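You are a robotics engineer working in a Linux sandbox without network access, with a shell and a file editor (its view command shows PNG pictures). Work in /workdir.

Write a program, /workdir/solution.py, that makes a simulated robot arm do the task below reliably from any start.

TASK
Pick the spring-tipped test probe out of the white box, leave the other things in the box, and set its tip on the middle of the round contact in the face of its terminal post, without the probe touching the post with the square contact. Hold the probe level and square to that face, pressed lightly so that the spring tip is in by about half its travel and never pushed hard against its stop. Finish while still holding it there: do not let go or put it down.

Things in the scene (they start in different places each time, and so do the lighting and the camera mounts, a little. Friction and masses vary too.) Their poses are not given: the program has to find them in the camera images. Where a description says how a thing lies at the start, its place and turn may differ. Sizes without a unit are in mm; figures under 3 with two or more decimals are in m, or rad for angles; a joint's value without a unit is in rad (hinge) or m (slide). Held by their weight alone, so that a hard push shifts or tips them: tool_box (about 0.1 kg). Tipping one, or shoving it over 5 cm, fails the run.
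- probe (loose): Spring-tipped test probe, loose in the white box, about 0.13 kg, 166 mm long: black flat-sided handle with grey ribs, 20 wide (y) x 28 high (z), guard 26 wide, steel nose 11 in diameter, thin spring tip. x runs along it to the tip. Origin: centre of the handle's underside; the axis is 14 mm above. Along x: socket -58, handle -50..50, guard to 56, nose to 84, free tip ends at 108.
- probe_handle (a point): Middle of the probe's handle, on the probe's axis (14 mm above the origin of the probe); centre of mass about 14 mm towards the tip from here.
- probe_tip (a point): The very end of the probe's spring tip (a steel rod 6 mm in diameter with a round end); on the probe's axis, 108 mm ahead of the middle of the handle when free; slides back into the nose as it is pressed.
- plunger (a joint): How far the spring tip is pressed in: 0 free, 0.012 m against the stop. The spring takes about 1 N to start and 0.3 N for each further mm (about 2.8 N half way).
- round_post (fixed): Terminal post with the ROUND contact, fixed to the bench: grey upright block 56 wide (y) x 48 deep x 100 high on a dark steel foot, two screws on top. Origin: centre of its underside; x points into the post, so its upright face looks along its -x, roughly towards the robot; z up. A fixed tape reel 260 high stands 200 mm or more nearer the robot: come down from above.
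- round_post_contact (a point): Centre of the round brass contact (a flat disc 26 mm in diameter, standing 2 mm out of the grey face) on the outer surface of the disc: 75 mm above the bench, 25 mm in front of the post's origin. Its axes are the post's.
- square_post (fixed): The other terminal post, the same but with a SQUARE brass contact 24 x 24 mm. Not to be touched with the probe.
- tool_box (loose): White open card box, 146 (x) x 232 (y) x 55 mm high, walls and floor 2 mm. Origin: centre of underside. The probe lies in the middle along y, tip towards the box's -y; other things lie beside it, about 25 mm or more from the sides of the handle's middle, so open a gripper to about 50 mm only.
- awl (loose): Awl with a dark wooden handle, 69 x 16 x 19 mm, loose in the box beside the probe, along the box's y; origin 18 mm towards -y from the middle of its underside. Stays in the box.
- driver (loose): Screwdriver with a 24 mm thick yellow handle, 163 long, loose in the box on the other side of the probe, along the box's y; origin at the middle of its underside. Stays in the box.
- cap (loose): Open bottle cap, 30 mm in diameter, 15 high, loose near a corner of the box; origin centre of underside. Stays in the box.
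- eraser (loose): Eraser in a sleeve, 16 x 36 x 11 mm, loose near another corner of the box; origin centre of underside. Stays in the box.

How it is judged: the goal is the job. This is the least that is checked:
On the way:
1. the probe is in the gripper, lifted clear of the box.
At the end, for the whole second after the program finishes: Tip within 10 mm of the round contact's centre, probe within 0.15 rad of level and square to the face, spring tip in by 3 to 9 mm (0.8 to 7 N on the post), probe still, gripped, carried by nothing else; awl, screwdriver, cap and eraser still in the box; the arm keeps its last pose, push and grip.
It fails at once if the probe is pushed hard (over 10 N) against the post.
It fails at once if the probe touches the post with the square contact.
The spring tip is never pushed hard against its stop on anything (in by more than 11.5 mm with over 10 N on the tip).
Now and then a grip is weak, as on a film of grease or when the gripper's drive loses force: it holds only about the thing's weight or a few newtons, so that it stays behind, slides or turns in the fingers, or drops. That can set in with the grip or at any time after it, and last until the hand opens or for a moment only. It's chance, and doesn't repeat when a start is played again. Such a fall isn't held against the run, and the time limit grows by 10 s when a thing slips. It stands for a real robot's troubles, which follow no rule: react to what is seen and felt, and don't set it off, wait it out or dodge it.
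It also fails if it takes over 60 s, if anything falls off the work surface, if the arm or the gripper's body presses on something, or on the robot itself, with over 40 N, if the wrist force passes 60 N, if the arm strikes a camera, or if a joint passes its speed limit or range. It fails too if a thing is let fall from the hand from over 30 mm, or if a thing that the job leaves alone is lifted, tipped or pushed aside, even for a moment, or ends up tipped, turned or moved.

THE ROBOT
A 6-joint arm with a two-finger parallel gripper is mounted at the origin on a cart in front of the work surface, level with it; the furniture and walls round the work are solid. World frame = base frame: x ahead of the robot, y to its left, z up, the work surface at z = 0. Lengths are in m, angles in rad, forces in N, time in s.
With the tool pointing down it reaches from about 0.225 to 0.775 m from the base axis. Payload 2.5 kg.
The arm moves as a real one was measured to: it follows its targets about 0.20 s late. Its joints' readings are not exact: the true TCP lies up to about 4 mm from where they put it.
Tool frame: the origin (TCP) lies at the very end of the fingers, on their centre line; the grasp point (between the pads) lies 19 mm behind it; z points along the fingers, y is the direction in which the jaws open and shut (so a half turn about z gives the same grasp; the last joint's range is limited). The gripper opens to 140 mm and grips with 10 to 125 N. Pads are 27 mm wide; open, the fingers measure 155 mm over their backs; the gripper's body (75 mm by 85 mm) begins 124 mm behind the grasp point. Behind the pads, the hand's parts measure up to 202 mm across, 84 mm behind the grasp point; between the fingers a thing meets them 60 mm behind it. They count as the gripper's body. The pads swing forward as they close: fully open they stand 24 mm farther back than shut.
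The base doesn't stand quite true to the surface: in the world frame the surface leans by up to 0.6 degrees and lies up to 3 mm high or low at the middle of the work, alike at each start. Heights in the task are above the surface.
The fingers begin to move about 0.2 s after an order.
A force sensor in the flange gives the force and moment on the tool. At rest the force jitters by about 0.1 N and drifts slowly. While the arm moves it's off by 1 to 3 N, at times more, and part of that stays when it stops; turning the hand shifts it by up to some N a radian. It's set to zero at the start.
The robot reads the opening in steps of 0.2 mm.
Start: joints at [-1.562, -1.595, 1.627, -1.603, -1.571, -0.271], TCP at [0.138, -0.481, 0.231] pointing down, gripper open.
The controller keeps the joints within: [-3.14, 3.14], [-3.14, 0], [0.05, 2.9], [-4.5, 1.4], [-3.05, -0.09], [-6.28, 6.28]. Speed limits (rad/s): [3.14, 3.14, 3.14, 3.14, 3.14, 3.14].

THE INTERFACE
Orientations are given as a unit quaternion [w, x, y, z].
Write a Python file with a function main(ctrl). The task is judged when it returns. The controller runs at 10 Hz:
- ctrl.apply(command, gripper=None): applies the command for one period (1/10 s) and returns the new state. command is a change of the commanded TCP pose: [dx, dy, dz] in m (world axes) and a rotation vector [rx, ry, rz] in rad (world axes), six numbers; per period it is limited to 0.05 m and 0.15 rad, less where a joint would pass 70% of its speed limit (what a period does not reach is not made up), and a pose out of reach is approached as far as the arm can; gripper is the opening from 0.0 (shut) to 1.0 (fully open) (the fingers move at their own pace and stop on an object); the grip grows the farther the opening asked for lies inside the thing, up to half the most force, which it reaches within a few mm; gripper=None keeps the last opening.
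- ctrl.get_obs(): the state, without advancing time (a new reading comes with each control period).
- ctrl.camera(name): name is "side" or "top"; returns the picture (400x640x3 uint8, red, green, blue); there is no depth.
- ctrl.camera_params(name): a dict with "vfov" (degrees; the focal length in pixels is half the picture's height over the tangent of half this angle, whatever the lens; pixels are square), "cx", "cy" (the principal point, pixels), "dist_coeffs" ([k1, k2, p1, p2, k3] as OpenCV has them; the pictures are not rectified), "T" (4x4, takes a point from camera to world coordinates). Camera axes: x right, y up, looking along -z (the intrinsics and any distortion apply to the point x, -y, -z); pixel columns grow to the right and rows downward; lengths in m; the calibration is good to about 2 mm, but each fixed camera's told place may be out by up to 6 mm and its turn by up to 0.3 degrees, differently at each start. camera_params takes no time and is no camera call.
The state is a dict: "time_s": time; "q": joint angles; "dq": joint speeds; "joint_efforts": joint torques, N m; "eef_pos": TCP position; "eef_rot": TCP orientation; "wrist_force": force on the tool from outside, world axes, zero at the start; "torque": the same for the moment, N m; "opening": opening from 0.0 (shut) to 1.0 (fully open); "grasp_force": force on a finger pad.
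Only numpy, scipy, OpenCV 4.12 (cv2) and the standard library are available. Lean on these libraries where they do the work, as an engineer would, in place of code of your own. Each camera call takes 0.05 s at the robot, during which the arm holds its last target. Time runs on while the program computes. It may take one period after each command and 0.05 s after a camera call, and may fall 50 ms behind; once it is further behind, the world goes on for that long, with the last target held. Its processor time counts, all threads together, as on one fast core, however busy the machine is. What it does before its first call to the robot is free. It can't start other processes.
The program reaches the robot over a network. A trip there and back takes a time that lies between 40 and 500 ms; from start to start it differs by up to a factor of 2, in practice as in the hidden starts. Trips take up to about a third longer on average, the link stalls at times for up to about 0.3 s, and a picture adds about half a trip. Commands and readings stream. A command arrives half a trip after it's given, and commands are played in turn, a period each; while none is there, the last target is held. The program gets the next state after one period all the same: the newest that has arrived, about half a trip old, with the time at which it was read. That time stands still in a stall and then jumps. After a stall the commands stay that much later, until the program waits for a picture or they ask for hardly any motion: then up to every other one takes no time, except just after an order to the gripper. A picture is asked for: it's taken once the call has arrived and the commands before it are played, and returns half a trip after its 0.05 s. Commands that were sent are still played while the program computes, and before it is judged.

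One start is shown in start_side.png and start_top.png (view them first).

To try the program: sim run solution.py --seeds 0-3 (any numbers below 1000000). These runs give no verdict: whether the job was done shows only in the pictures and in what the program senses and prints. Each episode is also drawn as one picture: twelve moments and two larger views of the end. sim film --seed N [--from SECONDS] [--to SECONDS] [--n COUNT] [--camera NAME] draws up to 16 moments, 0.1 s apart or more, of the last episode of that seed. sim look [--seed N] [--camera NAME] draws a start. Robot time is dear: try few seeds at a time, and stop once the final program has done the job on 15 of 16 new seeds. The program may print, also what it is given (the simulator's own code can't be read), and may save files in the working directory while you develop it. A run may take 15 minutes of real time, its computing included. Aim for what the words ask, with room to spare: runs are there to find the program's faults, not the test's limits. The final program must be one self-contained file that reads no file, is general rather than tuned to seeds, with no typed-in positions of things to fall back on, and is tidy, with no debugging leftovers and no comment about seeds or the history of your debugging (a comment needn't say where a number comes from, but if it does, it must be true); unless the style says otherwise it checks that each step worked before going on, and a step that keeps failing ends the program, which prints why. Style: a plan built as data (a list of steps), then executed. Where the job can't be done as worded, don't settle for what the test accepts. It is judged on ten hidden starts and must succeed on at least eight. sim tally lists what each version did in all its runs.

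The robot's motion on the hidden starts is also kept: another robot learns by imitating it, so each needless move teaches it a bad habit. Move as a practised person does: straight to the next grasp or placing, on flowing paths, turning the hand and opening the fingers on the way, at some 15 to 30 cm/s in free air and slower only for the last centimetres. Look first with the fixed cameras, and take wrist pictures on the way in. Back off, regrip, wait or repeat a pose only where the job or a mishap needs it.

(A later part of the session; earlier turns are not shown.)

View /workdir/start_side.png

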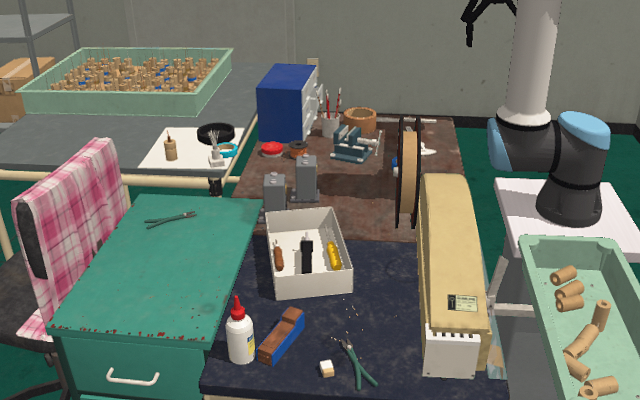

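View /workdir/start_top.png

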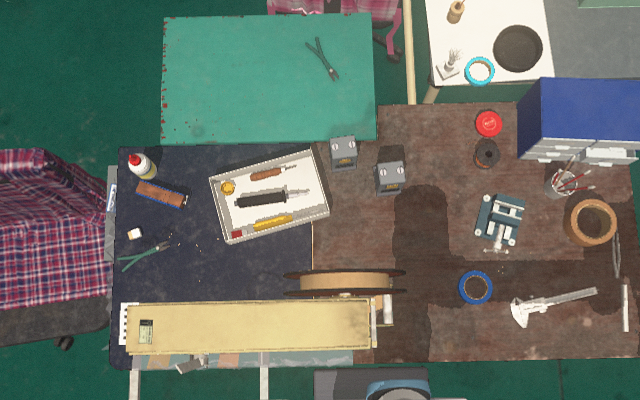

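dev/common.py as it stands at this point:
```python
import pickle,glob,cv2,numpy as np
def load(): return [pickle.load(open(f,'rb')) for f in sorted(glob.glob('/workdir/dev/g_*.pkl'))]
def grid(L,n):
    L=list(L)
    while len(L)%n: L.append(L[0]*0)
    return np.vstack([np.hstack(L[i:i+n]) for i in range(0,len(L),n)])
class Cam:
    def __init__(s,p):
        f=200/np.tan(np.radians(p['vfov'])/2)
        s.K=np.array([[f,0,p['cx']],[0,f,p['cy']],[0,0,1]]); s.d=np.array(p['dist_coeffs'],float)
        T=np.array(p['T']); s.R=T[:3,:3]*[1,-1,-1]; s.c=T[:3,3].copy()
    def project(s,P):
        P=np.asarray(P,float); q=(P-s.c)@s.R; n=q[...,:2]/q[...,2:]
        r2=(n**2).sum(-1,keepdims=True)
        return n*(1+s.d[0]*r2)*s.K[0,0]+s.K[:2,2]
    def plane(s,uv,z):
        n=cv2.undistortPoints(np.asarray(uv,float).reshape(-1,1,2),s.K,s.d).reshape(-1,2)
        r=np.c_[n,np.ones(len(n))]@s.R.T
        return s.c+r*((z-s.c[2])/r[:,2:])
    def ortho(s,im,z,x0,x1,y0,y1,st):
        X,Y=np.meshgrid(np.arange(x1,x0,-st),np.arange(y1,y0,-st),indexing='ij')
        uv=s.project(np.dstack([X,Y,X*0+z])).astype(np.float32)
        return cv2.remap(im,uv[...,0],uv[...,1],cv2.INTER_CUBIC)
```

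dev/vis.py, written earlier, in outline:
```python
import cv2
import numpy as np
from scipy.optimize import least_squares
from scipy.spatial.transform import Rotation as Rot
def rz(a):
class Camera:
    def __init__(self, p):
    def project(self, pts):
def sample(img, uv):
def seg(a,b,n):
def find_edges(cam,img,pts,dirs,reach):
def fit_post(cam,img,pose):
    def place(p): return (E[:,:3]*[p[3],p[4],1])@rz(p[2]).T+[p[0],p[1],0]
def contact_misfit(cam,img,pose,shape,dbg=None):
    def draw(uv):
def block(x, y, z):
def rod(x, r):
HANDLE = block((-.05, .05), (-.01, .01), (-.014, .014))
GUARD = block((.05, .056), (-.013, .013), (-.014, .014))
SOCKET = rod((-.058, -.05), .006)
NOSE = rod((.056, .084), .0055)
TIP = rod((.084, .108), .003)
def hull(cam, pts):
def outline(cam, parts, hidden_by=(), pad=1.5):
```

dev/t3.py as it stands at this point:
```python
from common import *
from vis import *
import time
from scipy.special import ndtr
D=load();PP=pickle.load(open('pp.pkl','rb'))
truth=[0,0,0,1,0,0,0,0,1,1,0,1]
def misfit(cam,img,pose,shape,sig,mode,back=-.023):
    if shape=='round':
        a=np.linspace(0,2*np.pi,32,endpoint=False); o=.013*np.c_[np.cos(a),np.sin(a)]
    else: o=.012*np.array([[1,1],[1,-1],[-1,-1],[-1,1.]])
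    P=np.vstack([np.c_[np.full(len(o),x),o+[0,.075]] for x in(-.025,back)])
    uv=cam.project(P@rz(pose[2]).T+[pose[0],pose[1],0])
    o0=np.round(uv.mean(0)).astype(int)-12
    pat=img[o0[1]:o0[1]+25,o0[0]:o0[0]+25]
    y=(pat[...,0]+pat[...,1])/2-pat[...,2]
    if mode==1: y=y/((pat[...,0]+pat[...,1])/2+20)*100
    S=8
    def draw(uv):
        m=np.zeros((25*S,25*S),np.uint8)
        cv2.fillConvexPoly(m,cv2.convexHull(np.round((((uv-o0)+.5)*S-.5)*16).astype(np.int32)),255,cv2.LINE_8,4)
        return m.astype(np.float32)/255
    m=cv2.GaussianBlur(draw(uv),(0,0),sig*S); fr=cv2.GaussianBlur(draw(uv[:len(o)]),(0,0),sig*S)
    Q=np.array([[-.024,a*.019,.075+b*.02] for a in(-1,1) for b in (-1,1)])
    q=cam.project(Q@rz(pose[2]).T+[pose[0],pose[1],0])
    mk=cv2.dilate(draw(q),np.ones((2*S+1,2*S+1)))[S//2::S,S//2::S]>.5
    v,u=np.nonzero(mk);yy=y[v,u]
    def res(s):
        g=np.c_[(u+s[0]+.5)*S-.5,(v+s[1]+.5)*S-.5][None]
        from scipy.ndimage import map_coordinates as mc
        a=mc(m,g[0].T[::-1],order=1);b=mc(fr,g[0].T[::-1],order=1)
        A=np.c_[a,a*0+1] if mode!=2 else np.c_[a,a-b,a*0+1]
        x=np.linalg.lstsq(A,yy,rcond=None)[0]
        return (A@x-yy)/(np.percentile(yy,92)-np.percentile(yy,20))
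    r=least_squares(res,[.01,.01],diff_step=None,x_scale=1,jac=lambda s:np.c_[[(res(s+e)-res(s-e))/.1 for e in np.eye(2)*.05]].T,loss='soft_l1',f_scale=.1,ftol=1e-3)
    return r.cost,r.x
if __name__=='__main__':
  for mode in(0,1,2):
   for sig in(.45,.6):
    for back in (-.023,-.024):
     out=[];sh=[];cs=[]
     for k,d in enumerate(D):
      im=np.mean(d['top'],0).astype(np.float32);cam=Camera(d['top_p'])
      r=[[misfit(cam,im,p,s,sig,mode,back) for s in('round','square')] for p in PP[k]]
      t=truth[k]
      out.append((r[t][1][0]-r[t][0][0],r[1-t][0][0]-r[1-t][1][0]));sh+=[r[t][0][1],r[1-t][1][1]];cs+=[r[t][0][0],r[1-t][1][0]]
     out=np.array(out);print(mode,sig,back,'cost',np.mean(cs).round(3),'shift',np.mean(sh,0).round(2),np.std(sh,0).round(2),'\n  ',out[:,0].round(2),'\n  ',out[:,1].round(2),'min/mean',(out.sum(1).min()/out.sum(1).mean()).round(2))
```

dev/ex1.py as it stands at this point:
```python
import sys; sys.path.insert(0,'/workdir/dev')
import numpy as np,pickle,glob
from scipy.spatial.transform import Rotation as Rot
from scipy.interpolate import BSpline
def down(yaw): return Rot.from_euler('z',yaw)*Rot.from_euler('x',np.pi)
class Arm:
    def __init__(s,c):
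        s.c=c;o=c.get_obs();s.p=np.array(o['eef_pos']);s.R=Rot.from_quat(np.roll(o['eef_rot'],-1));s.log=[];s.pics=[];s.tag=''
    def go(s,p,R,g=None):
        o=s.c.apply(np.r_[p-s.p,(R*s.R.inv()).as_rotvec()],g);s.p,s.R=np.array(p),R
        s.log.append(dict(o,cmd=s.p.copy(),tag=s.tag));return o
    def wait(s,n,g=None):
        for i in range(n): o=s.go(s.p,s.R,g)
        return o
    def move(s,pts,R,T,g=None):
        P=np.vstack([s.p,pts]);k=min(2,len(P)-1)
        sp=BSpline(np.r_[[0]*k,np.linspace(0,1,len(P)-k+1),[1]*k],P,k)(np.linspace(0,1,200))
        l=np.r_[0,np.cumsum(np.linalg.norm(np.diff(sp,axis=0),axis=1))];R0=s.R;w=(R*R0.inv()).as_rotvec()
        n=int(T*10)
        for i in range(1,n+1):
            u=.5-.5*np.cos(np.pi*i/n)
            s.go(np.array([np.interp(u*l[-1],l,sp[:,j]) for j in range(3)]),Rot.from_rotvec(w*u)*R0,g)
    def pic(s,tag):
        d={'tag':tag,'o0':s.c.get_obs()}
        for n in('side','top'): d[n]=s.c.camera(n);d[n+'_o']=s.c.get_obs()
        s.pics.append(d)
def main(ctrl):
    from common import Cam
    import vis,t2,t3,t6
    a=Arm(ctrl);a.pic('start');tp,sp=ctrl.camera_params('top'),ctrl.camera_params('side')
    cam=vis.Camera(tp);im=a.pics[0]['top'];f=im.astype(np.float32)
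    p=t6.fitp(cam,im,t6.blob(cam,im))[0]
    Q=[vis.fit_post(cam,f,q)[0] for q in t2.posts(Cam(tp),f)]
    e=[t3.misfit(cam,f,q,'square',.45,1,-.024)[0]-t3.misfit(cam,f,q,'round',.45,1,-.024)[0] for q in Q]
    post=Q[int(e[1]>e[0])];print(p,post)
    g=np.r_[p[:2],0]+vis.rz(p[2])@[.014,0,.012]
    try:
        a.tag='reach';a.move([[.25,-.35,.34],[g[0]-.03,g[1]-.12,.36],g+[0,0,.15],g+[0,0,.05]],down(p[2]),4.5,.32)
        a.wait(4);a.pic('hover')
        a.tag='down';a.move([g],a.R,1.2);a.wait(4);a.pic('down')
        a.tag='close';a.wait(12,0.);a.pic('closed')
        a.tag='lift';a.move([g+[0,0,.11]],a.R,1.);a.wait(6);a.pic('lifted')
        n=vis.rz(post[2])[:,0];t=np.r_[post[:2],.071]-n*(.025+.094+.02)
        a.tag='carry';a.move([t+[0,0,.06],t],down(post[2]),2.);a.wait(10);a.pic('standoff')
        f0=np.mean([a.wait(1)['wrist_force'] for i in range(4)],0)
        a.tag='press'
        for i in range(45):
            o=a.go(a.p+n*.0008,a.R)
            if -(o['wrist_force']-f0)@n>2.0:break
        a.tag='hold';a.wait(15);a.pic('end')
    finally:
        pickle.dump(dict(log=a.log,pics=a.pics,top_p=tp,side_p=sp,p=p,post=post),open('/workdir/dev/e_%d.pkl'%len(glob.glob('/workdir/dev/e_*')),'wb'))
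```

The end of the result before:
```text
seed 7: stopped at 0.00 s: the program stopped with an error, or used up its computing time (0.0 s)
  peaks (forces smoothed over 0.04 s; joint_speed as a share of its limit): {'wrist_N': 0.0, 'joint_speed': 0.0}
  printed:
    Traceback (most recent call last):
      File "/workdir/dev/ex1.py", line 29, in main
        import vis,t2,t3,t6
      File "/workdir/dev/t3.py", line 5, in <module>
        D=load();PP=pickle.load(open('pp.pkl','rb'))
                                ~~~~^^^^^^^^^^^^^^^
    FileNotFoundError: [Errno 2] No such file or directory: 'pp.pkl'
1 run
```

```bash
cd /workdir; sed -i "s#open('pp.pkl'#open('/workdir/dev/pp.pkl'#" dev/t3.py; sim run dev/ex1.py --seeds 7; cd dev; cat > v1.py <<'E'
from common import *
from vis import *
import sys
d=pickle.load(open(sys.argv[1],'rb'));L=[];M=[]
for p in d['pics'][1:]:
    for n,X in(('top',L),('side',M)):
        cam=Camera(d[n+'_p']);o=p[n+'_o'];print(p['tag'],n,p['o0']['time_s'],o['time_s'],o['eef_pos'].round(4),round(o['opening']*140,1),o['grasp_force'])
        u,v=cam.project(o['eef_pos']).astype(int)-[60,65]
        im=cv2.resize(p[n][v:v+110,u:u+120,::-1],None,fx=4,fy=4,interpolation=cv2.INTER_CUBIC)
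        cv2.circle(im,((cam.project(o['eef_pos'])-[u,v]+.5)*4).astype(int),2,(0,0,255),-1);X.append(im)
cv2.imwrite('a.png',grid(L+M,3))
for l in d['log']: print(l['tag'],round(l['time_s'],2),((l['eef_pos']-l['cmd'])*1e3).round(1),l['wrist_force'].round(2),l['torque'].round(3),round(l['opening']*140,1),round(l['grasp_force'],1))
E
python3 v1.py e_0.pkl
```

View /workdir/dev/a.png

```text
seed 7: ran (21.32 s, 0.25 s of it while the program computed)
  peaks (forces smoothed over 0.04 s; joint_speed as a share of its limit): {'wrist_N': 5.29, 'joint_speed': 0.54}
  printed:
    [ 0.55378516  0.19507885 -1.64906117] [ 0.64757025 -0.03578038  0.07004688  0.93775188  0.94152324]
seed 7 drawn, picture: /workdir/pics/film_15_7.png
1 run
hover top 5.4417 5.8333 [0.5527 0.1812 0.062 ] 44.8 0.0
hover side 5.4417 5.6583 [0.5527 0.1811 0.062 ] 44.8 0.0
down top 7.4333 7.7667 [0.5527 0.1812 0.012 ] 44.8 0.0
down side 7.4333 7.6083 [0.5527 0.1811 0.012 ] 44.8 0.0
closed top 8.9667 9.3083 [0.553  0.1812 0.0123] 16.7 64.25493478775024
closed side 8.9667 9.1417 [0.553  0.1812 0.0124] 16.7 64.25439834594727
lifted top 10.9 11.25 [0.5526 0.1811 0.1219] 16.7 63.807570934295654
lifted side 10.9 11.0833 [0.5526 0.1812 0.1219] 16.7 63.80738139152527
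standoff top 14.25 14.6167 [ 0.5088 -0.0455  0.0709] 16.7 63.86245250701904
standoff side 14.25 14.4583 [ 0.5088 -0.0454  0.0709] 16.7 63.86212706565857
end top 19.625 19.975 [ 0.5333 -0.0438  0.0708] 16.7 63.851784467697144
end side 19.625 19.825 [ 0.5333 -0.0438  0.0708] 16.7 63.851773738861084
reach 0.64 [-0.7 -0.7 -0.7] [0.13 0.22 0.14] [ 0.008 -0.002 -0.003] 140.1 0.0
reach 0.74 [-2.6 -3.  -2.5] [-0.1   0.12  0.  ] [-0.016  0.01  -0.004] 140.1 0.0
reach 0.84 [-5.5 -6.4 -5.2] [-0.06 -0.13  0.06] [-0.053  0.013  0.011] 139.1 0.0
reach 0.93 [ -8.9 -10.5  -8.5] [-0.51 -0.58 -0.42] [-0.035  0.019  0.002] 117.6 0.0
reach 1.03 [-12.5 -14.8 -11.7] [-0.52 -0.79 -0.37] [-0.038  0.025  0.008] 92.7 0.0
reach 1.14 [-15.8 -18.9 -14.3] [-0.22 -0.27 -0.65] [-0.043  0.027  0.001] 65.7 0.0
reach 1.23 [-19.8 -23.9 -17.3] [-0.11  0.08 -0.51] [-0.03   0.03   0.002] 45.6 0.0
reach 1.27 [-27.  -33.  -22.9] [-0.08 -0.23 -0.16] [-0.043  0.023  0.007] 44.8 0.0
reach 1.43 [-26.8 -33.3 -21.5] [ 0.08 -0.83 -0.21] [-0.049  0.032 -0.005] 44.8 0.0
reach 1.54 [-30.  -38.  -22.7] [-0.34 -0.98  0.32] [-0.021  0.01  -0.007] 44.8 0.0
reach 1.63 [-35.6 -45.5 -25.4] [-0.92 -0.5  -0.42] [-0.056  0.049  0.003] 44.8 0.0
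reach 1.73 [-39.7 -51.6 -26.5] [-0.58 -1.53  0.95] [-0.046  0.037  0.   ] 44.8 0.0
reach 1.84 [-42.1 -55.9 -25.9] [-0.78 -1.27 -0.03] [-0.042  0.036 -0.004] 44.8 0.0
reach 1.94 [-45.  -60.9 -25.3] [ 0.58 -0.01 -1.24] [-0.05   0.03  -0.003] 44.8 0.0
reach 2.03 [-48.8 -67.2 -24.8] [ 0.8  -0.84 -0.35] [-0.044  0.022 -0.012] 44.8 0.0
reach 2.13 [-51.1 -71.7 -23.1] [ 0.04 -0.82 -0.74] [-0.033  0.026 -0.002] 44.8 0.0
reach 2.23 [-53.1 -75.9 -21. ] [-0.9  -0.4  -0.12] [-0.041  0.033 -0.001] 44.8 0.0
reach 2.33 [-54.8 -79.7 -18.6] [-0.29  0.09 -0.55] [-0.025  0.022  0.001] 44.8 0.0
reach 2.44 [-54.7 -81.  -15.4] [0.21 0.15 0.83] [-0.026  0.006  0.004] 44.8 0.0
reach 2.53 [-57.2 -85.9 -12.9] [ 0.08 -0.58  0.41] [-0.028  0.005 -0.01 ] 44.8 0.0
reach 2.64 [-56.3 -86.2  -9.5] [ 0.25 -0.73 -0.01] [-0.017  0.01  -0.005] 44.8 0.0
reach 2.74 [-56.7 -88.1  -6.5] [ 1.42 -0.55 -0.16] [-0.015  0.014 -0.007] 44.8 0.0
reach 2.83 [-58.3 -91.8  -3.4] [-0.42 -0.73 -0.09] [-0.015  0.001 -0.001] 44.8 0.0
reach 2.94 [-56.4 -90.4   0.5] [-0.13 -1.23  0.16] [-0.011 -0.026 -0.002] 44.8 0.0
reach 3.04 [-55.6 -90.8   4.9] [ 0.39 -0.64  0.4 ] [-0.005 -0.014 -0.007] 44.8 0.0
reach 3.14 [-54.1 -90.6  10.1] [ 0.89 -0.93 -0.26] [ 0.009 -0.011 -0.004] 44.8 0.0
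reach 3.23 [-53.5 -92.   16.6] [ 0.33 -1.28 -0.01] [ 0.006 -0.01  -0.002] 44.8 0.0
reach 3.34 [-48.8 -87.6  24.1] [ 0.2  -0.61  0.37] [ 0.006 -0.015 -0.013] 44.8 0.0
reach 3.44 [-44.4 -84.   33.2] [-0.09 -0.28  1.57] [ 0.014 -0.029 -0.006] 44.8 0.0
reach 3.53 [-39.4 -80.6  44.5] [ 1.12 -0.32  1.16] [ 0.019 -0.038 -0.006] 44.8 0.0
reach 3.63 [-31.1 -71.8  55.8] [-0.02  0.06 -0.22] [ 0.045 -0.045 -0.013] 44.8 0.0
reach 3.73 [-22.1 -60.9  65.2] [ 0.27 -0.39  0.24] [ 0.062 -0.065 -0.006] 44.8 0.0
reach 3.83 [-15.2 -50.7  70.7] [ 0.35 -0.61  0.6 ] [ 0.083 -0.06  -0.   ] 44.8 0.0
reach 3.92 [-11.2 -43.4  74.1] [-0.48 -1.72  0.7 ] [ 0.064 -0.053 -0.002] 44.8 0.0
reach 4.03 [ -8.  -34.6  71.3] [ 1.6  -0.18 -0.05] [ 0.058 -0.045 -0.004] 44.8 0.0
reach 4.14 [ -5.9 -27.1  66.8] [-0.47 -1.66  0.33] [ 0.044 -0.013 -0.012] 44.8 0.0
reach 4.24 [ -4.4 -21.4  63.1] [ 0.27 -1.05 -0.23] [ 0.035 -0.018 -0.007] 44.8 0.0
reach 4.34 [ -3.3 -16.4  58.5] [ 0.42 -0.85 -0.28] [ 0.026 -0.026 -0.   ] 44.8 0.0
reach 4.44 [ -2.3 -12.   53.3] [ 1.51 -0.67 -0.46] [ 0.036 -0.024 -0.009] 44.8 0.0
reach 4.53 [-1.6 -8.7 48.9] [-0.08 -0.65  0.02] [ 0.03  -0.024 -0.006] 44.8 0.0
reach 4.64 [-0.9 -5.5 41.2] [-0.17 -0.69 -0.41] [ 0.02  -0.016 -0.007] 44.8 0.0
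reach 4.74 [-0.5 -3.4 34.5] [ 0.25 -0.94 -0.26] [ 0.016 -0.017  0.001] 44.8 0.0
reach 4.84 [-0.3 -1.9 27.5] [ 0.04 -0.98 -0.36] [ 0.007 -0.024 -0.003] 44.8 0.0
reach 4.93 [-0.1 -1.  21.2] [-0.27 -1.66 -0.16] [-0.003 -0.014 -0.01 ] 44.8 0.0
reach 5.03 [-0.1 -0.5 14.3] [ 0.49 -0.86  0.21] [ 0.002 -0.018 -0.006] 44.8 0.0
reach 5.13 [-0.1 -0.2  7.3] [ 0.11 -1.23 -0.07] [-0.001 -0.021 -0.006] 44.8 0.0
reach 5.24 [-0.1 -0.   3.1] [ 0.22 -0.99 -0.29] [-0.015 -0.003 -0.003] 44.8 0.0
reach 5.33 [-0.1 -0.   1.3] [-0.07 -1.25  0.12] [-0.002 -0.012 -0.009] 44.8 0.0
reach 5.44 [-0.   0.   0.4] [ 0.43 -1.05  0.15] [-0.009 -0.021 -0.007] 44.8 0.0
down 5.92 [0.  0.  0.8] [ 0.43 -0.89  0.17] [-0.    -0.009 -0.006] 44.8 0.0
down 6.03 [ 0.  -0.   3.3] [ 0.26 -1.15  0.46] [-0.012 -0.01  -0.01 ] 44.8 0.0
down 6.13 [0.  0.  6.6] [ 0.28 -0.92  0.37] [-0.01  -0.015 -0.011] 44.8 0.0
down 6.22 [ 0.1  0.  10.3] [ 0.18 -0.9   0.4 ] [ 0.003 -0.009 -0.002] 44.8 0.0
down 6.33 [ 0.1  0.  13.2] [ 0.17 -0.97  0.65] [-0.011 -0.013 -0.003] 44.8 0.0
down 6.43 [ 0.   0.  15.4] [ 0.55 -0.98  0.66] [-0.011 -0.01   0.004] 44.8 0.0
down 6.53 [ 0.1  0.  16.6] [ 0.11 -1.08  0.48] [-0.007 -0.018 -0.01 ] 44.8 0.0
down 6.63 [ 0.1  0.  16.7] [ 0.91 -1.04  1.12] [-0.005 -0.025 -0.   ] 44.8 0.0
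down 6.72 [ 0.1  0.  16.1] [ 0.16 -1.12 -0.01] [ 0.003 -0.021 -0.003] 44.8 0.0
down 6.83 [ 0.1  0.  13.5] [ 0.4  -1.24 -0.2 ] [-0.001 -0.021  0.003] 44.8 0.0
down 6.93 [ 0.   0.  10.4] [ 0.02 -1.44  0.03] [-0.005 -0.008 -0.002] 44.8 0.0
down 7.03 [-0.   0.   6.7] [-0.35 -0.63  0.18] [ 0.003 -0.009  0.003] 44.8 0.0
down 7.13 [-0.  -0.   3.3] [ 0.26 -1.11  0.19] [-0.01  -0.015 -0.009] 44.8 0.0
down 7.22 [-0.1  0.   1.5] [ 0.22 -0.97  0.36] [ 0.001 -0.009 -0.01 ] 44.8 0.0
down 7.33 [-0.   0.   0.6] [ 0.37 -0.67  0.14] [ 0.005 -0.019 -0.007] 44.8 0.0
down 7.43 [-0.   0.   0.2] [ 0.43 -0.84  0.68] [-0.    -0.023  0.003] 44.8 0.0
close 7.88 [0. 0. 0.] [ 0.45 -0.98  0.61] [-0.001 -0.018  0.003] 44.8 0.0
close 7.97 [ 0.  0. -0.] [ 0.27 -0.93  0.55] [-0.007 -0.014 -0.004] 44.8 0.0
close 8.07 [0.  0.  0.1] [ 0.37 -0.83  0.48] [ 0.002 -0.02  -0.006] 40.8 0.0
close 8.18 [0.1 0.  0.1] [-2.04 -1.19  7.49] [-0.09   0.666 -0.007] 17.3 50.9
close 8.27 [0.3 0.1 0.4] [ 0.06 -1.13  4.28] [-0.001  0.02  -0.005] 16.7 64.3
close 8.38 [0.3 0.1 0.3] [ 0.23 -1.02  3.74] [ 0.007 -0.008  0.   ] 16.7 64.3
close 8.47 [0.3 0.1 0.4] [ 0.46 -0.97  3.95] [-0.002  0.    -0.006] 16.7 64.3
close 8.57 [0.3 0.  0.3] [ 0.19 -1.04  4.24] [-0.008  0.01  -0.008] 16.7 64.3
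close 8.68 [0.3 0.  0.3] [ 0.48 -0.95  3.99] [ 0.     0.001 -0.003] 16.7 64.3
close 8.78 [0.3 0.1 0.3] [ 0.31 -0.87  3.81] [ 0.001 -0.001 -0.012] 16.7 64.3
close 8.87 [0.3 0.1 0.3] [ 0.38 -0.94  3.92] [ 0.003  0.008 -0.003] 16.7 64.3
close 8.97 [0.3 0.1 0.3] [ 0.29 -1.07  3.88] [ 0.013  0.014 -0.007] 16.7 64.3
lift 9.41 [ 0.4  0.1 -2.3] [ 0.29 -0.88  4.13] [ 0.009  0.011 -0.   ] 16.7 64.3
lift 9.51 [  0.    0.  -10.1] [ 0.2  -1.   -1.13] [-0.001 -0.003 -0.01 ] 16.7 63.8
lift 9.61 [ -0.2   0.  -20.4] [ 0.18 -0.41 -1.4 ] [ 0.014 -0.011 -0.002] 16.7 63.8
lift 9.71 [ -0.2   0.  -30.2] [ 0.1  -0.77 -2.04] [ 0.001 -0.003 -0.003] 16.7 63.8
lift 9.8 [ -0.1   0.  -39.3] [ 0.22 -1.12 -1.99] [ 0.009 -0.022 -0.005] 16.7 63.8
lift 9.91 [ -0.    0.  -43.6] [ 0.67 -1.04 -1.56] [-0.003 -0.015 -0.004] 16.7 63.8
lift 10.01 [  0.2   0.  -44.3] [ 0.66 -0.27 -1.37] [ 0.002 -0.004 -0.005] 16.7 63.8
lift 10.11 [  0.3   0.1 -40.5] [ 0.38 -0.79 -1.5 ] [ 0.006 -0.006 -0.015] 16.7 63.8
lift 10.21 [  0.4   0.1 -32.6] [-0.05 -0.82 -1.27] [ 0.003 -0.009 -0.014] 16.7 63.8
lift 10.3 [  0.4   0.1 -22.6] [ 0.33 -0.66 -0.72] [ 0.002 -0.016 -0.01 ] 16.7 63.8
lift 10.41 [  0.3   0.1 -11.1] [ 0.09 -1.13 -0.28] [ 0.006 -0.009 -0.005] 16.7 63.8
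lift 10.5 [ 0.2  0.1 -5.1] [ 0.4  -1.21 -0.62] [ 0.016 -0.003 -0.008] 16.7 63.8
lift 10.61 [ 0.   0.1 -1.9] [ 0.46 -0.99 -0.7 ] [-0.002 -0.005  0.002] 16.7 63.8
lift 10.69 [ 0.  -0.  -0.8] [ 0.35 -0.95 -1.08] [ 0.015 -0.01  -0.002] 16.7 63.8
lift 10.79 [-0.1  0.  -0.4] [ 0.47 -1.27 -1.14] [-0.003 -0.017 -0.003] 16.7 63.8
lift 10.9 [-0.1  0.  -0.2] [ 0.5  -0.92 -1.09] [ 0.003 -0.016  0.007] 16.7 63.8
carry 11.35 [ 0.2  1.6 -0.2] [ 0.2  -1.04 -1.21] [ 0.01  -0.018 -0.003] 16.7 63.8
carry 11.37 [ 1.1  6.1 -0.3] [ 0.38 -1.08 -1.29] [ 0.009 -0.009 -0.009] 16.7 63.8
carry 11.37 [ 2.6 13.5 -0.6] [ 0.38 -1.08 -1.29] [ 0.009 -0.009 -0.009] 16.7 63.8
carry 11.63 [ 4.2 22.4 -0.8] [ 0.62 -1.41 -1.16] [-0.007 -0.017 -0.005] 16.7 63.8
carry 11.75 [ 6.6 34.6 -1.1] [ 0.57 -0.9  -1.06] [ 0.049 -0.033 -0.008] 16.7 63.8
carry 11.85 [ 9.1 47.5 -1.2] [ 0.52 -0.47 -1.55] [ 0.085 -0.028 -0.011] 16.7 63.8
carry 11.93 [11.7 60.9 -1. ] [ 0.92 -0.47 -1.11] [ 0.074 -0.027 -0.011] 16.7 63.8
carry 12.04 [13.6 70.8 -0.4] [ 0.44  0.49 -1.65] [ 0.086 -0.028  0.003] 16.7 63.8
carry 12.15 [15.3 79.   0.7] [ 0.1   0.16 -1.15] [ 0.08  -0.027 -0.001] 16.7 63.8
carry 12.24 [16.9 86.9  2.3] [ 0.36  1.03 -0.78] [ 0.071 -0.02   0.008] 16.7 63.8
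carry 12.35 [17.7 90.5  4.5] [ 0.12  0.27 -1.09] [ 0.066 -0.014 -0.002] 16.7 63.8
carry 12.45 [18.2 92.9  7.3] [-0.52  0.32 -0.34] [ 0.071 -0.002  0.001] 16.7 63.8
carry 12.55 [18.3 92.8 10.8] [-0.73  0.88 -1.55] [0.066 0.003 0.003] 16.7 63.8
carry 12.64 [18.1 91.6 15.2] [-0.32  1.76 -1.42] [0.063 0.006 0.014] 16.7 63.8
carry 12.75 [16.8 84.3 20.1] [-0.78  1.19 -0.9 ] [0.048 0.005 0.017] 16.7 63.8
carry 12.84 [15.4 77.1 25.9] [-1.6   2.22 -0.51] [0.049 0.04  0.02 ] 16.7 63.9
carry 12.95 [12.7 63.4 30.8] [-2.34  1.96 -0.6 ] [0.029 0.041 0.029] 16.7 63.9
carry 13.04 [10.2 50.2 34.2] [-2.21  1.05 -1.15] [0.019 0.049 0.035] 16.7 63.9
carry 13.15 [ 7.  34.1 33.2] [-3.04  1.88 -0.84] [0.003 0.06  0.044] 16.7 63.9
carry 13.24 [ 4.6 22.3 28.9] [-2.87  1.66 -0.83] [-0.014  0.065  0.044] 16.7 63.9
carry 13.35 [ 2.5 11.8 21. ] [-2.62  0.71 -0.61] [-0.025  0.072  0.049] 16.7 63.9
carry 13.45 [ 1.2  5.6 13.6] [-2.96  1.09 -0.9 ] [-0.012  0.075  0.045] 16.7 63.9
carry 13.55 [0.4 2.4 7.3] [-3.6   0.96 -1.7 ] [0.016 0.086 0.05 ] 16.7 63.9
carry 13.65 [0.1 0.9 3.3] [-3.87  1.   -1.19] [0.034 0.059 0.054] 16.7 63.9
carry 13.74 [-0.1  0.4  1.3] [-3.67  1.22 -1.29] [0.039 0.081 0.05 ] 16.7 63.9
carry 13.84 [-0.1  0.2  0.4] [-3.84  1.44 -0.96] [0.052 0.077 0.038] 16.7 63.9
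carry 13.94 [-0.1  0.1  0.1] [-3.79  1.54 -1.05] [0.051 0.069 0.05 ] 16.7 63.9
carry 14.03 [-0.1  0.1 -0. ] [-3.49  1.56 -1.11] [0.046 0.066 0.049] 16.7 63.9
carry 14.14 [-0.1  0.1 -0.1] [-3.61  1.7  -0.93] [0.049 0.079 0.054] 16.7 63.9
carry 14.25 [-0.1  0.1 -0.1] [-3.4   1.57 -0.87] [0.053 0.082 0.05 ] 16.7 63.9
carry 14.72 [-0.1  0.1 -0.1] [-3.55  1.52 -0.89] [0.056 0.078 0.045] 16.7 63.9
carry 14.82 [-0.1  0.1 -0.1] [-3.44  1.43 -0.85] [0.044 0.076 0.043] 16.7 63.9
carry 14.93 [-0.1  0.1 -0.1] [-3.77  1.6  -1.19] [0.05  0.085 0.046] 16.7 63.9
carry 15.02 [-0.1  0.1 -0.1] [-3.61  1.53 -0.87] [0.052 0.088 0.044] 16.7 63.9
press 15.12 [-0.8 -0.  -0.1] [-3.55  1.54 -1.11] [0.057 0.076 0.05 ] 16.7 63.9
press 15.22 [-1.6 -0.  -0.1] [-3.49  1.43 -1.02] [0.06  0.09  0.047] 16.7 63.9
press 15.32 [-2.  -0.1 -0.1] [-3.36  1.24 -0.85] [0.05  0.084 0.042] 16.7 63.9
press 15.43 [-2.2 -0.1 -0.1] [-3.89  1.44 -1.04] [0.049 0.079 0.049] 16.7 63.9
press 15.51 [-2.4 -0.1 -0.1] [-4.    1.42 -0.88] [0.048 0.075 0.055] 16.7 63.9
press 15.62 [-2.4 -0.1 -0.1] [-3.66  1.16 -0.95] [0.048 0.078 0.054] 16.7 63.9
press 15.72 [-2.4 -0.1 -0.1] [-3.9   1.23 -0.99] [0.048 0.08  0.054] 16.7 63.9
press 15.82 [-2.4 -0.1 -0.1] [-4.09  1.33 -1.04] [0.056 0.089 0.054] 16.7 63.9
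press 15.93 [-2.4 -0.1 -0.1] [-4.14  1.95 -1.17] [0.049 0.094 0.05 ] 16.7 63.9
press 16.02 [-2.5 -0.1 -0.1] [-4.04  1.52 -0.9 ] [0.063 0.085 0.054] 16.7 63.9
press 16.12 [-2.5 -0.1 -0.1] [-3.83  1.65 -0.68] [0.064 0.079 0.048] 16.7 63.9
press 16.23 [-2.4 -0.1 -0.1] [-4.06  1.47 -1.35] [0.045 0.083 0.053] 16.7 63.9
press 16.32 [-2.4 -0.1 -0.1] [-3.88  1.35 -1.23] [0.038 0.076 0.054] 16.7 63.9
press 16.43 [-2.4 -0.1 -0.1] [-3.59  1.37 -1.02] [0.046 0.075 0.046] 16.7 63.9
press 16.52 [-2.5 -0.1 -0.1] [-3.93  1.42 -1.08] [0.049 0.078 0.047] 16.7 63.9
press 16.62 [-2.4 -0.1 -0.1] [-4.21  1.48 -1.16] [0.046 0.098 0.042] 16.7 63.9
press 16.71 [-2.5 -0.1 -0.1] [-3.74  1.58 -1.36] [0.045 0.094 0.057] 16.7 63.9
press 16.82 [-2.5 -0.1 -0.1] [-3.66  1.52 -1.19] [0.045 0.081 0.057] 16.7 63.9
press 16.92 [-2.5 -0.1 -0.1] [-4.16  1.43 -1.36] [0.039 0.084 0.051] 16.7 63.9
press 17.02 [-2.4 -0.1 -0.1] [-3.87  1.33 -1.18] [0.044 0.084 0.051] 16.7 63.9
press 17.12 [-2.4 -0.1 -0.1] [-3.82  1.52 -1.26] [0.049 0.09  0.043] 16.7 63.9
press 17.23 [-2.4 -0.1 -0.1] [-4.12  1.71 -0.9 ] [0.049 0.081 0.051] 16.7 63.9
press 17.32 [-2.4 -0.1 -0.1] [-3.67  1.43 -1.04] [0.059 0.089 0.051] 16.7 63.9
press 17.41 [-2.6 -0.1 -0.1] [-4.1   1.35 -1.13] [0.048 0.089 0.038] 16.7 63.9
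press 17.52 [-2.4 -0.1 -0.1] [-3.87  1.3  -1.48] [0.042 0.088 0.051] 16.7 63.9
press 17.62 [-2.5 -0.1 -0.1] [-3.74  1.71 -0.95] [0.052 0.079 0.046] 16.7 63.9
press 17.73 [-2.4 -0.1 -0.1] [-4.12  1.44 -1.27] [0.051 0.085 0.054] 16.7 63.9
press 17.82 [-2.4 -0.1 -0.1] [-4.11  1.53 -1.26] [0.039 0.209 0.056] 16.7 63.9
press 17.92 [-2.6 -0.1 -0.2] [-5.08  1.94 -1.11] [0.017 0.462 0.05 ] 16.7 63.9
press 18.02 [-2.6 -0.1 -0.2] [-5.38  1.3  -0.38] [0.015 0.534 0.042] 16.7 63.9
press 18.12 [-2.7 -0.2 -0.2] [-5.61  1.39 -0.66] [-0.008  0.606  0.042] 16.7 63.8
hold 18.21 [-2.  -0.1 -0.2] [-5.9   1.27 -0.67] [-0.008  0.671  0.048] 16.7 63.8
hold 18.32 [-1.1 -0.  -0.2] [-6.13  1.37 -0.4 ] [-0.012  0.748  0.054] 16.7 63.9
hold 18.43 [-0.6  0.  -0.2] [-6.24  0.89 -0.49] [-0.031  0.786  0.041] 16.7 63.9
hold 18.52 [-0.4 -0.  -0.2] [-6.16  1.18 -0.52] [-0.024  0.793  0.045] 16.7 63.9
hold 18.62 [-0.4  0.  -0.2] [-6.19  1.09 -0.47] [-0.031  0.803  0.046] 16.7 63.9
hold 18.73 [-0.4  0.  -0.2] [-6.33  1.08 -0.55] [-0.023  0.812  0.037] 16.7 63.9
hold 18.82 [-0.3  0.  -0.2] [-6.4   1.21 -0.57] [-0.022  0.805  0.039] 16.7 63.9
hold 18.93 [-0.3  0.  -0.2] [-6.3   1.19 -0.3 ] [-0.026  0.808  0.036] 16.7 63.9
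hold 19.02 [-0.3  0.  -0.2] [-6.35  0.87 -0.42] [-0.023  0.81   0.042] 16.7 63.9
hold 19.12 [-0.3  0.  -0.2] [-6.47  1.1  -0.63] [-0.029  0.818  0.04 ] 16.7 63.9
hold 19.23 [-0.3  0.  -0.2] [-6.28  1.01 -0.47] [-0.024  0.813  0.033] 16.7 63.9
hold 19.32 [-0.3  0.  -0.2] [-6.31  1.26 -0.34] [-0.021  0.81   0.048] 16.7 63.9
hold 19.43 [-0.3  0.  -0.2] [-6.34  1.04 -0.76] [-0.034  0.815  0.038] 16.7 63.9
hold 19.52 [-0.3  0.  -0.2] [-6.49  0.99 -0.75] [-0.034  0.818  0.037] 16.7 63.9
hold 19.62 [-0.3  0.  -0.2] [-6.48  1.01 -0.56] [-0.024  0.817  0.039] 16.7 63.9
```

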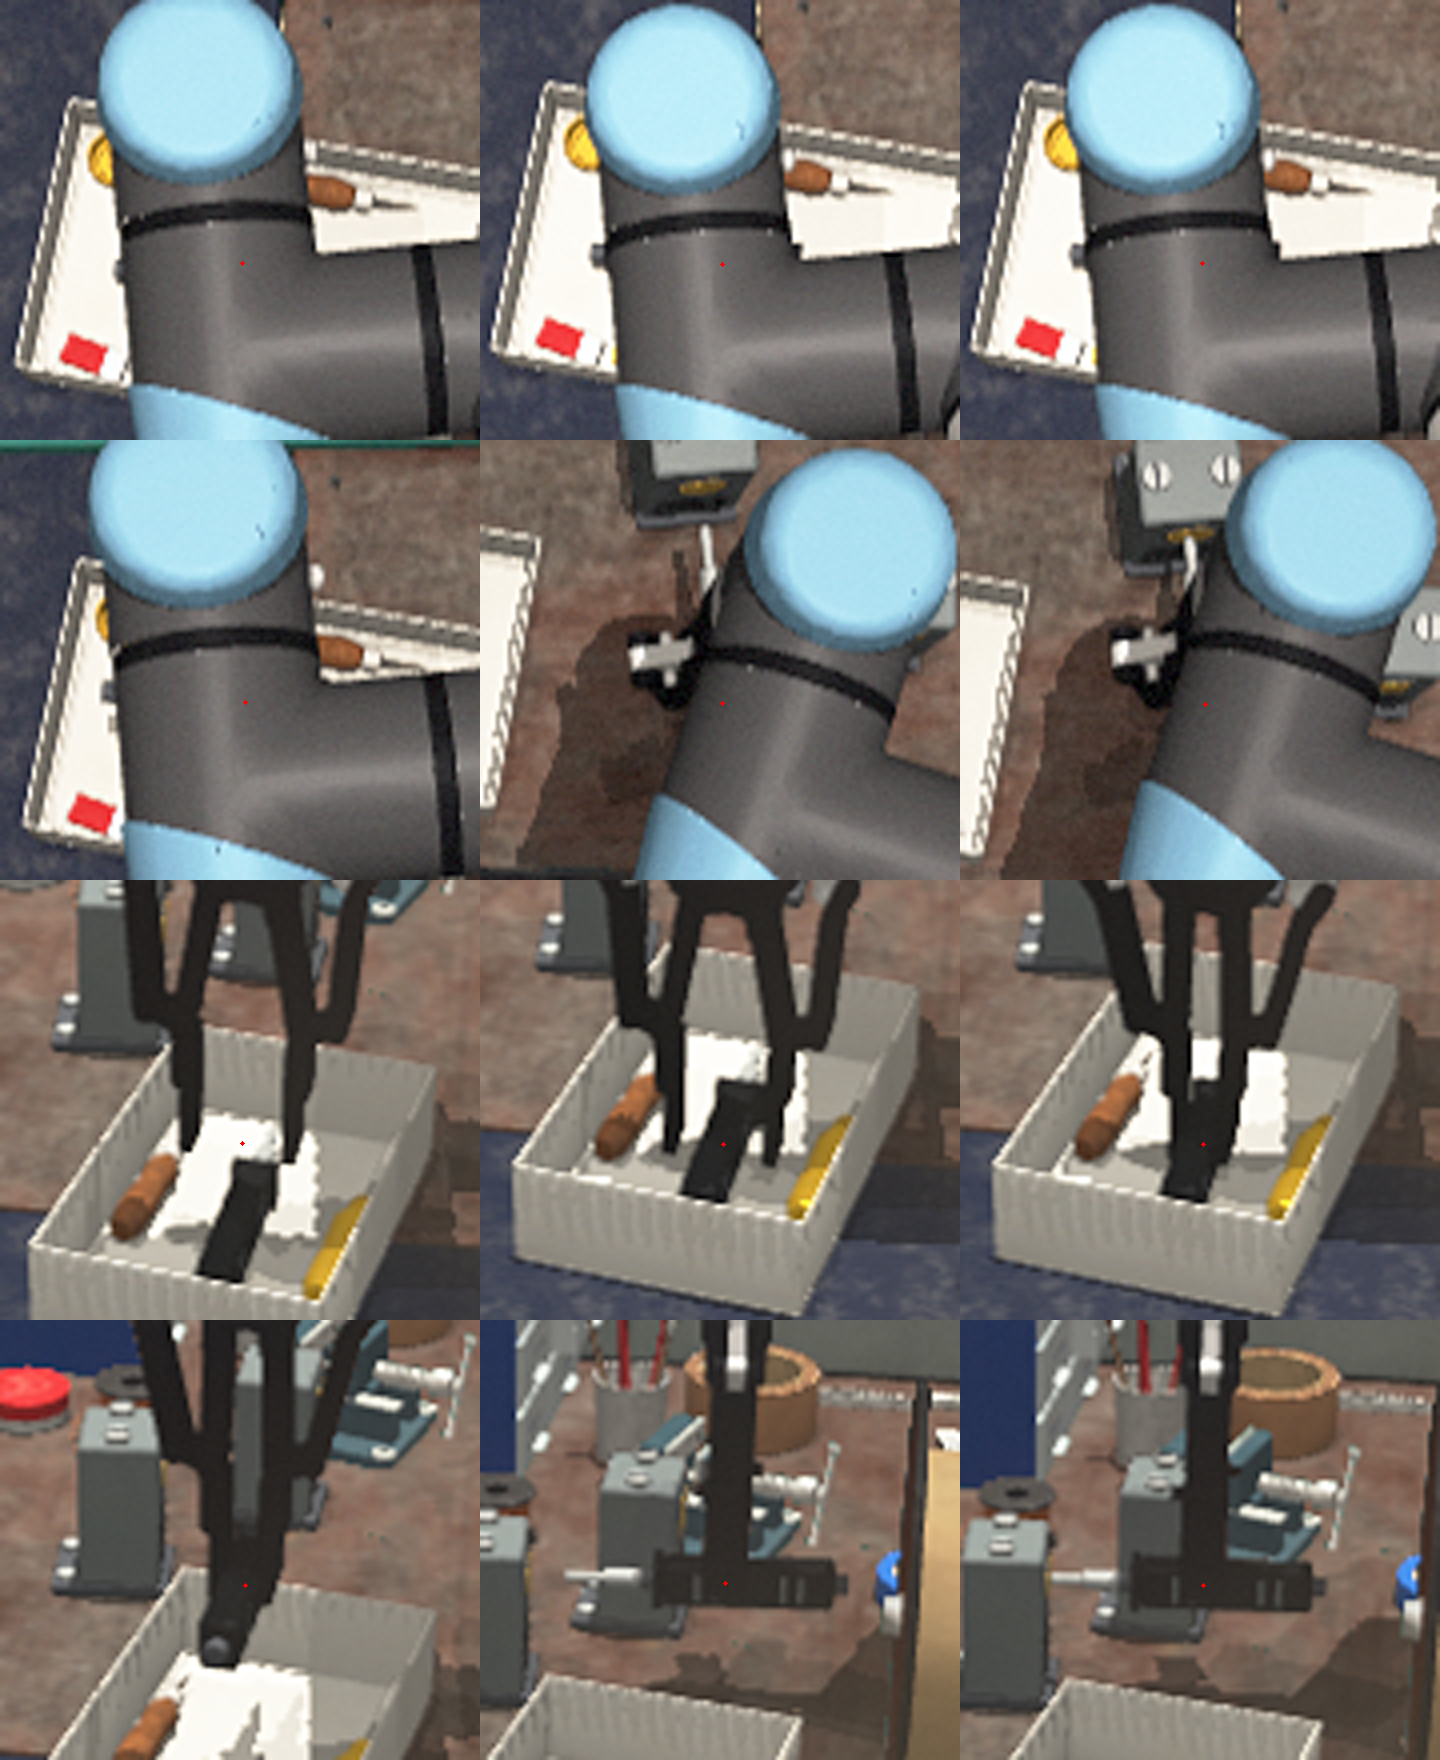

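```bash
cd /workdir; python3 - <<'E'
s=open('dev/ex1.py').read()
i=s.index("        n=vis.rz(post[2])");j=s.index("    finally")
s=s[:i]+'''        t=np.array([.44+.072,.15,.071])
        a.tag='carry';a.move([t+[0,0,.05],t],down(0),2.);a.wait(6);a.pic('standoff')
        f0=np.mean([a.wait(1)['torque'] for i in range(3)],0)
        a.tag='press'
        for i in range(70):
            o=a.go(a.p-[.001,0,0],a.R)
            if np.linalg.norm(o['torque']-f0)>.2:break
        print('tail x',o['eef_pos'][0]-.072,o['torque']-f0)
        a.tag='hold';a.go(a.p+[.003,0,0],a.R);a.wait(4);a.pic('end')
'''+s[j:]
open('dev/ex2.py','w').write(s)
E
sim run dev/ex2.py --seeds 1; cd dev; python3 v1.py e_1.pkl | (head -12; echo; tail -14)
```

View /workdir/dev/a.png

```text
seed 1: ran (21.07 s, 0.14 s of it while the program computed)
  peaks (forces smoothed over 0.04 s; joint_speed as a share of its limit): {'wrist_N': 12.87, 'joint_speed': 0.37}
  printed:
    [ 0.56217288  0.3024272  -1.28679472] [ 0.58437833  0.05429602 -0.20814     0.94337513  0.93086422]
    tail x 0.40102779722936654 [ 0.02196983 -0.85971155  0.00150279]
seed 1 drawn, picture: /workdir/pics/film_16_1.png
1 run
hover top 5.3583 5.7583 [0.5661 0.289  0.062 ] 44.8 0.0
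hover side 5.3583 5.5667 [0.5661 0.289  0.0621] 44.8 0.0
down top 7.3583 7.7583 [0.5661 0.289  0.012 ] 44.8 0.0
down side 7.3583 7.5583 [0.5661 0.289  0.0121] 44.8 0.0
closed top 8.95 9.3333 [0.5664 0.2891 0.0124] 16.7 64.70993041992188
closed side 8.95 9.15 [0.5664 0.2891 0.0125] 16.7 64.70980167388916
lifted top 10.9417 11.3333 [0.566  0.289  0.1218] 16.7 64.15428757667542
lifted side 10.9417 11.1417 [0.566  0.289  0.1218] 16.7 64.15411591529846
standoff top 13.9333 14.325 [0.5119 0.15   0.0709] 16.7 64.1875684261322
standoff side 13.9333 14.1417 [0.5119 0.15   0.0709] 16.7 64.18813705444336
end top 19.3333 19.7333 [0.4731 0.15   0.071 ] 16.7 64.12152171134949
end side 19.3333 19.55 [0.4731 0.1499 0.071 ] 16.7 64.12052750587463

press 18.03 [ 3.   0.  -0.1] [ 2.21  7.23 -1.41] [ 0.055 -0.004  0.121] 16.7 64.2
press 18.13 [ 3.  -0.  -0.1] [ 2.24  7.23 -1.39] [ 0.064 -0.011  0.112] 16.7 64.2
press 18.23 [ 3.  -0.  -0.1] [ 2.22  6.91 -1.28] [ 0.056 -0.008  0.123] 16.7 64.2
press 18.33 [ 3.   0.  -0.1] [ 2.51  6.9  -1.54] [ 0.068 -0.008  0.122] 16.7 64.2
press 18.43 [ 3.  -0.  -0.1] [ 2.07  6.94 -1.53] [ 0.054 -0.008  0.129] 16.7 64.2
press 18.53 [ 3.  -0.  -0.1] [ 2.18  7.13 -1.1 ] [0.066 0.001 0.136] 16.7 64.2
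press 18.63 [ 3.   0.  -0.1] [ 2.5   7.28 -1.53] [ 0.058 -0.004  0.121] 16.7 64.2
press 18.73 [ 3.1  0.  -0.1] [ 2.36  6.86 -1.56] [ 0.073 -0.016  0.128] 16.7 64.2
press 18.83 [ 3.   0.  -0.1] [ 4.61  7.33 -1.48] [ 0.084 -0.865  0.127] 16.7 64.2
hold 18.92 [-0.1 -0.   0.2] [ 9.39  7.04 -2.98] [ 0.151 -2.508  0.124] 16.7 64.0
hold 19.02 [-0.4 -0.   0.5] [14.94  7.31 -4.19] [ 0.215 -4.557  0.116] 16.7 63.9
hold 19.13 [-0.2 -0.1  0.6] [11.09  7.02 -3.29] [ 0.135 -3.068  0.135] 16.7 63.9
hold 19.23 [-0.  -0.1  0.2] [ 6.82  6.62 -1.8 ] [ 0.016 -1.498  0.143] 16.7 64.1
hold 19.33 [ 0.1 -0.1  0.1] [ 4.73  6.61 -0.96] [-0.014 -0.831  0.152] 16.7 64.1
```

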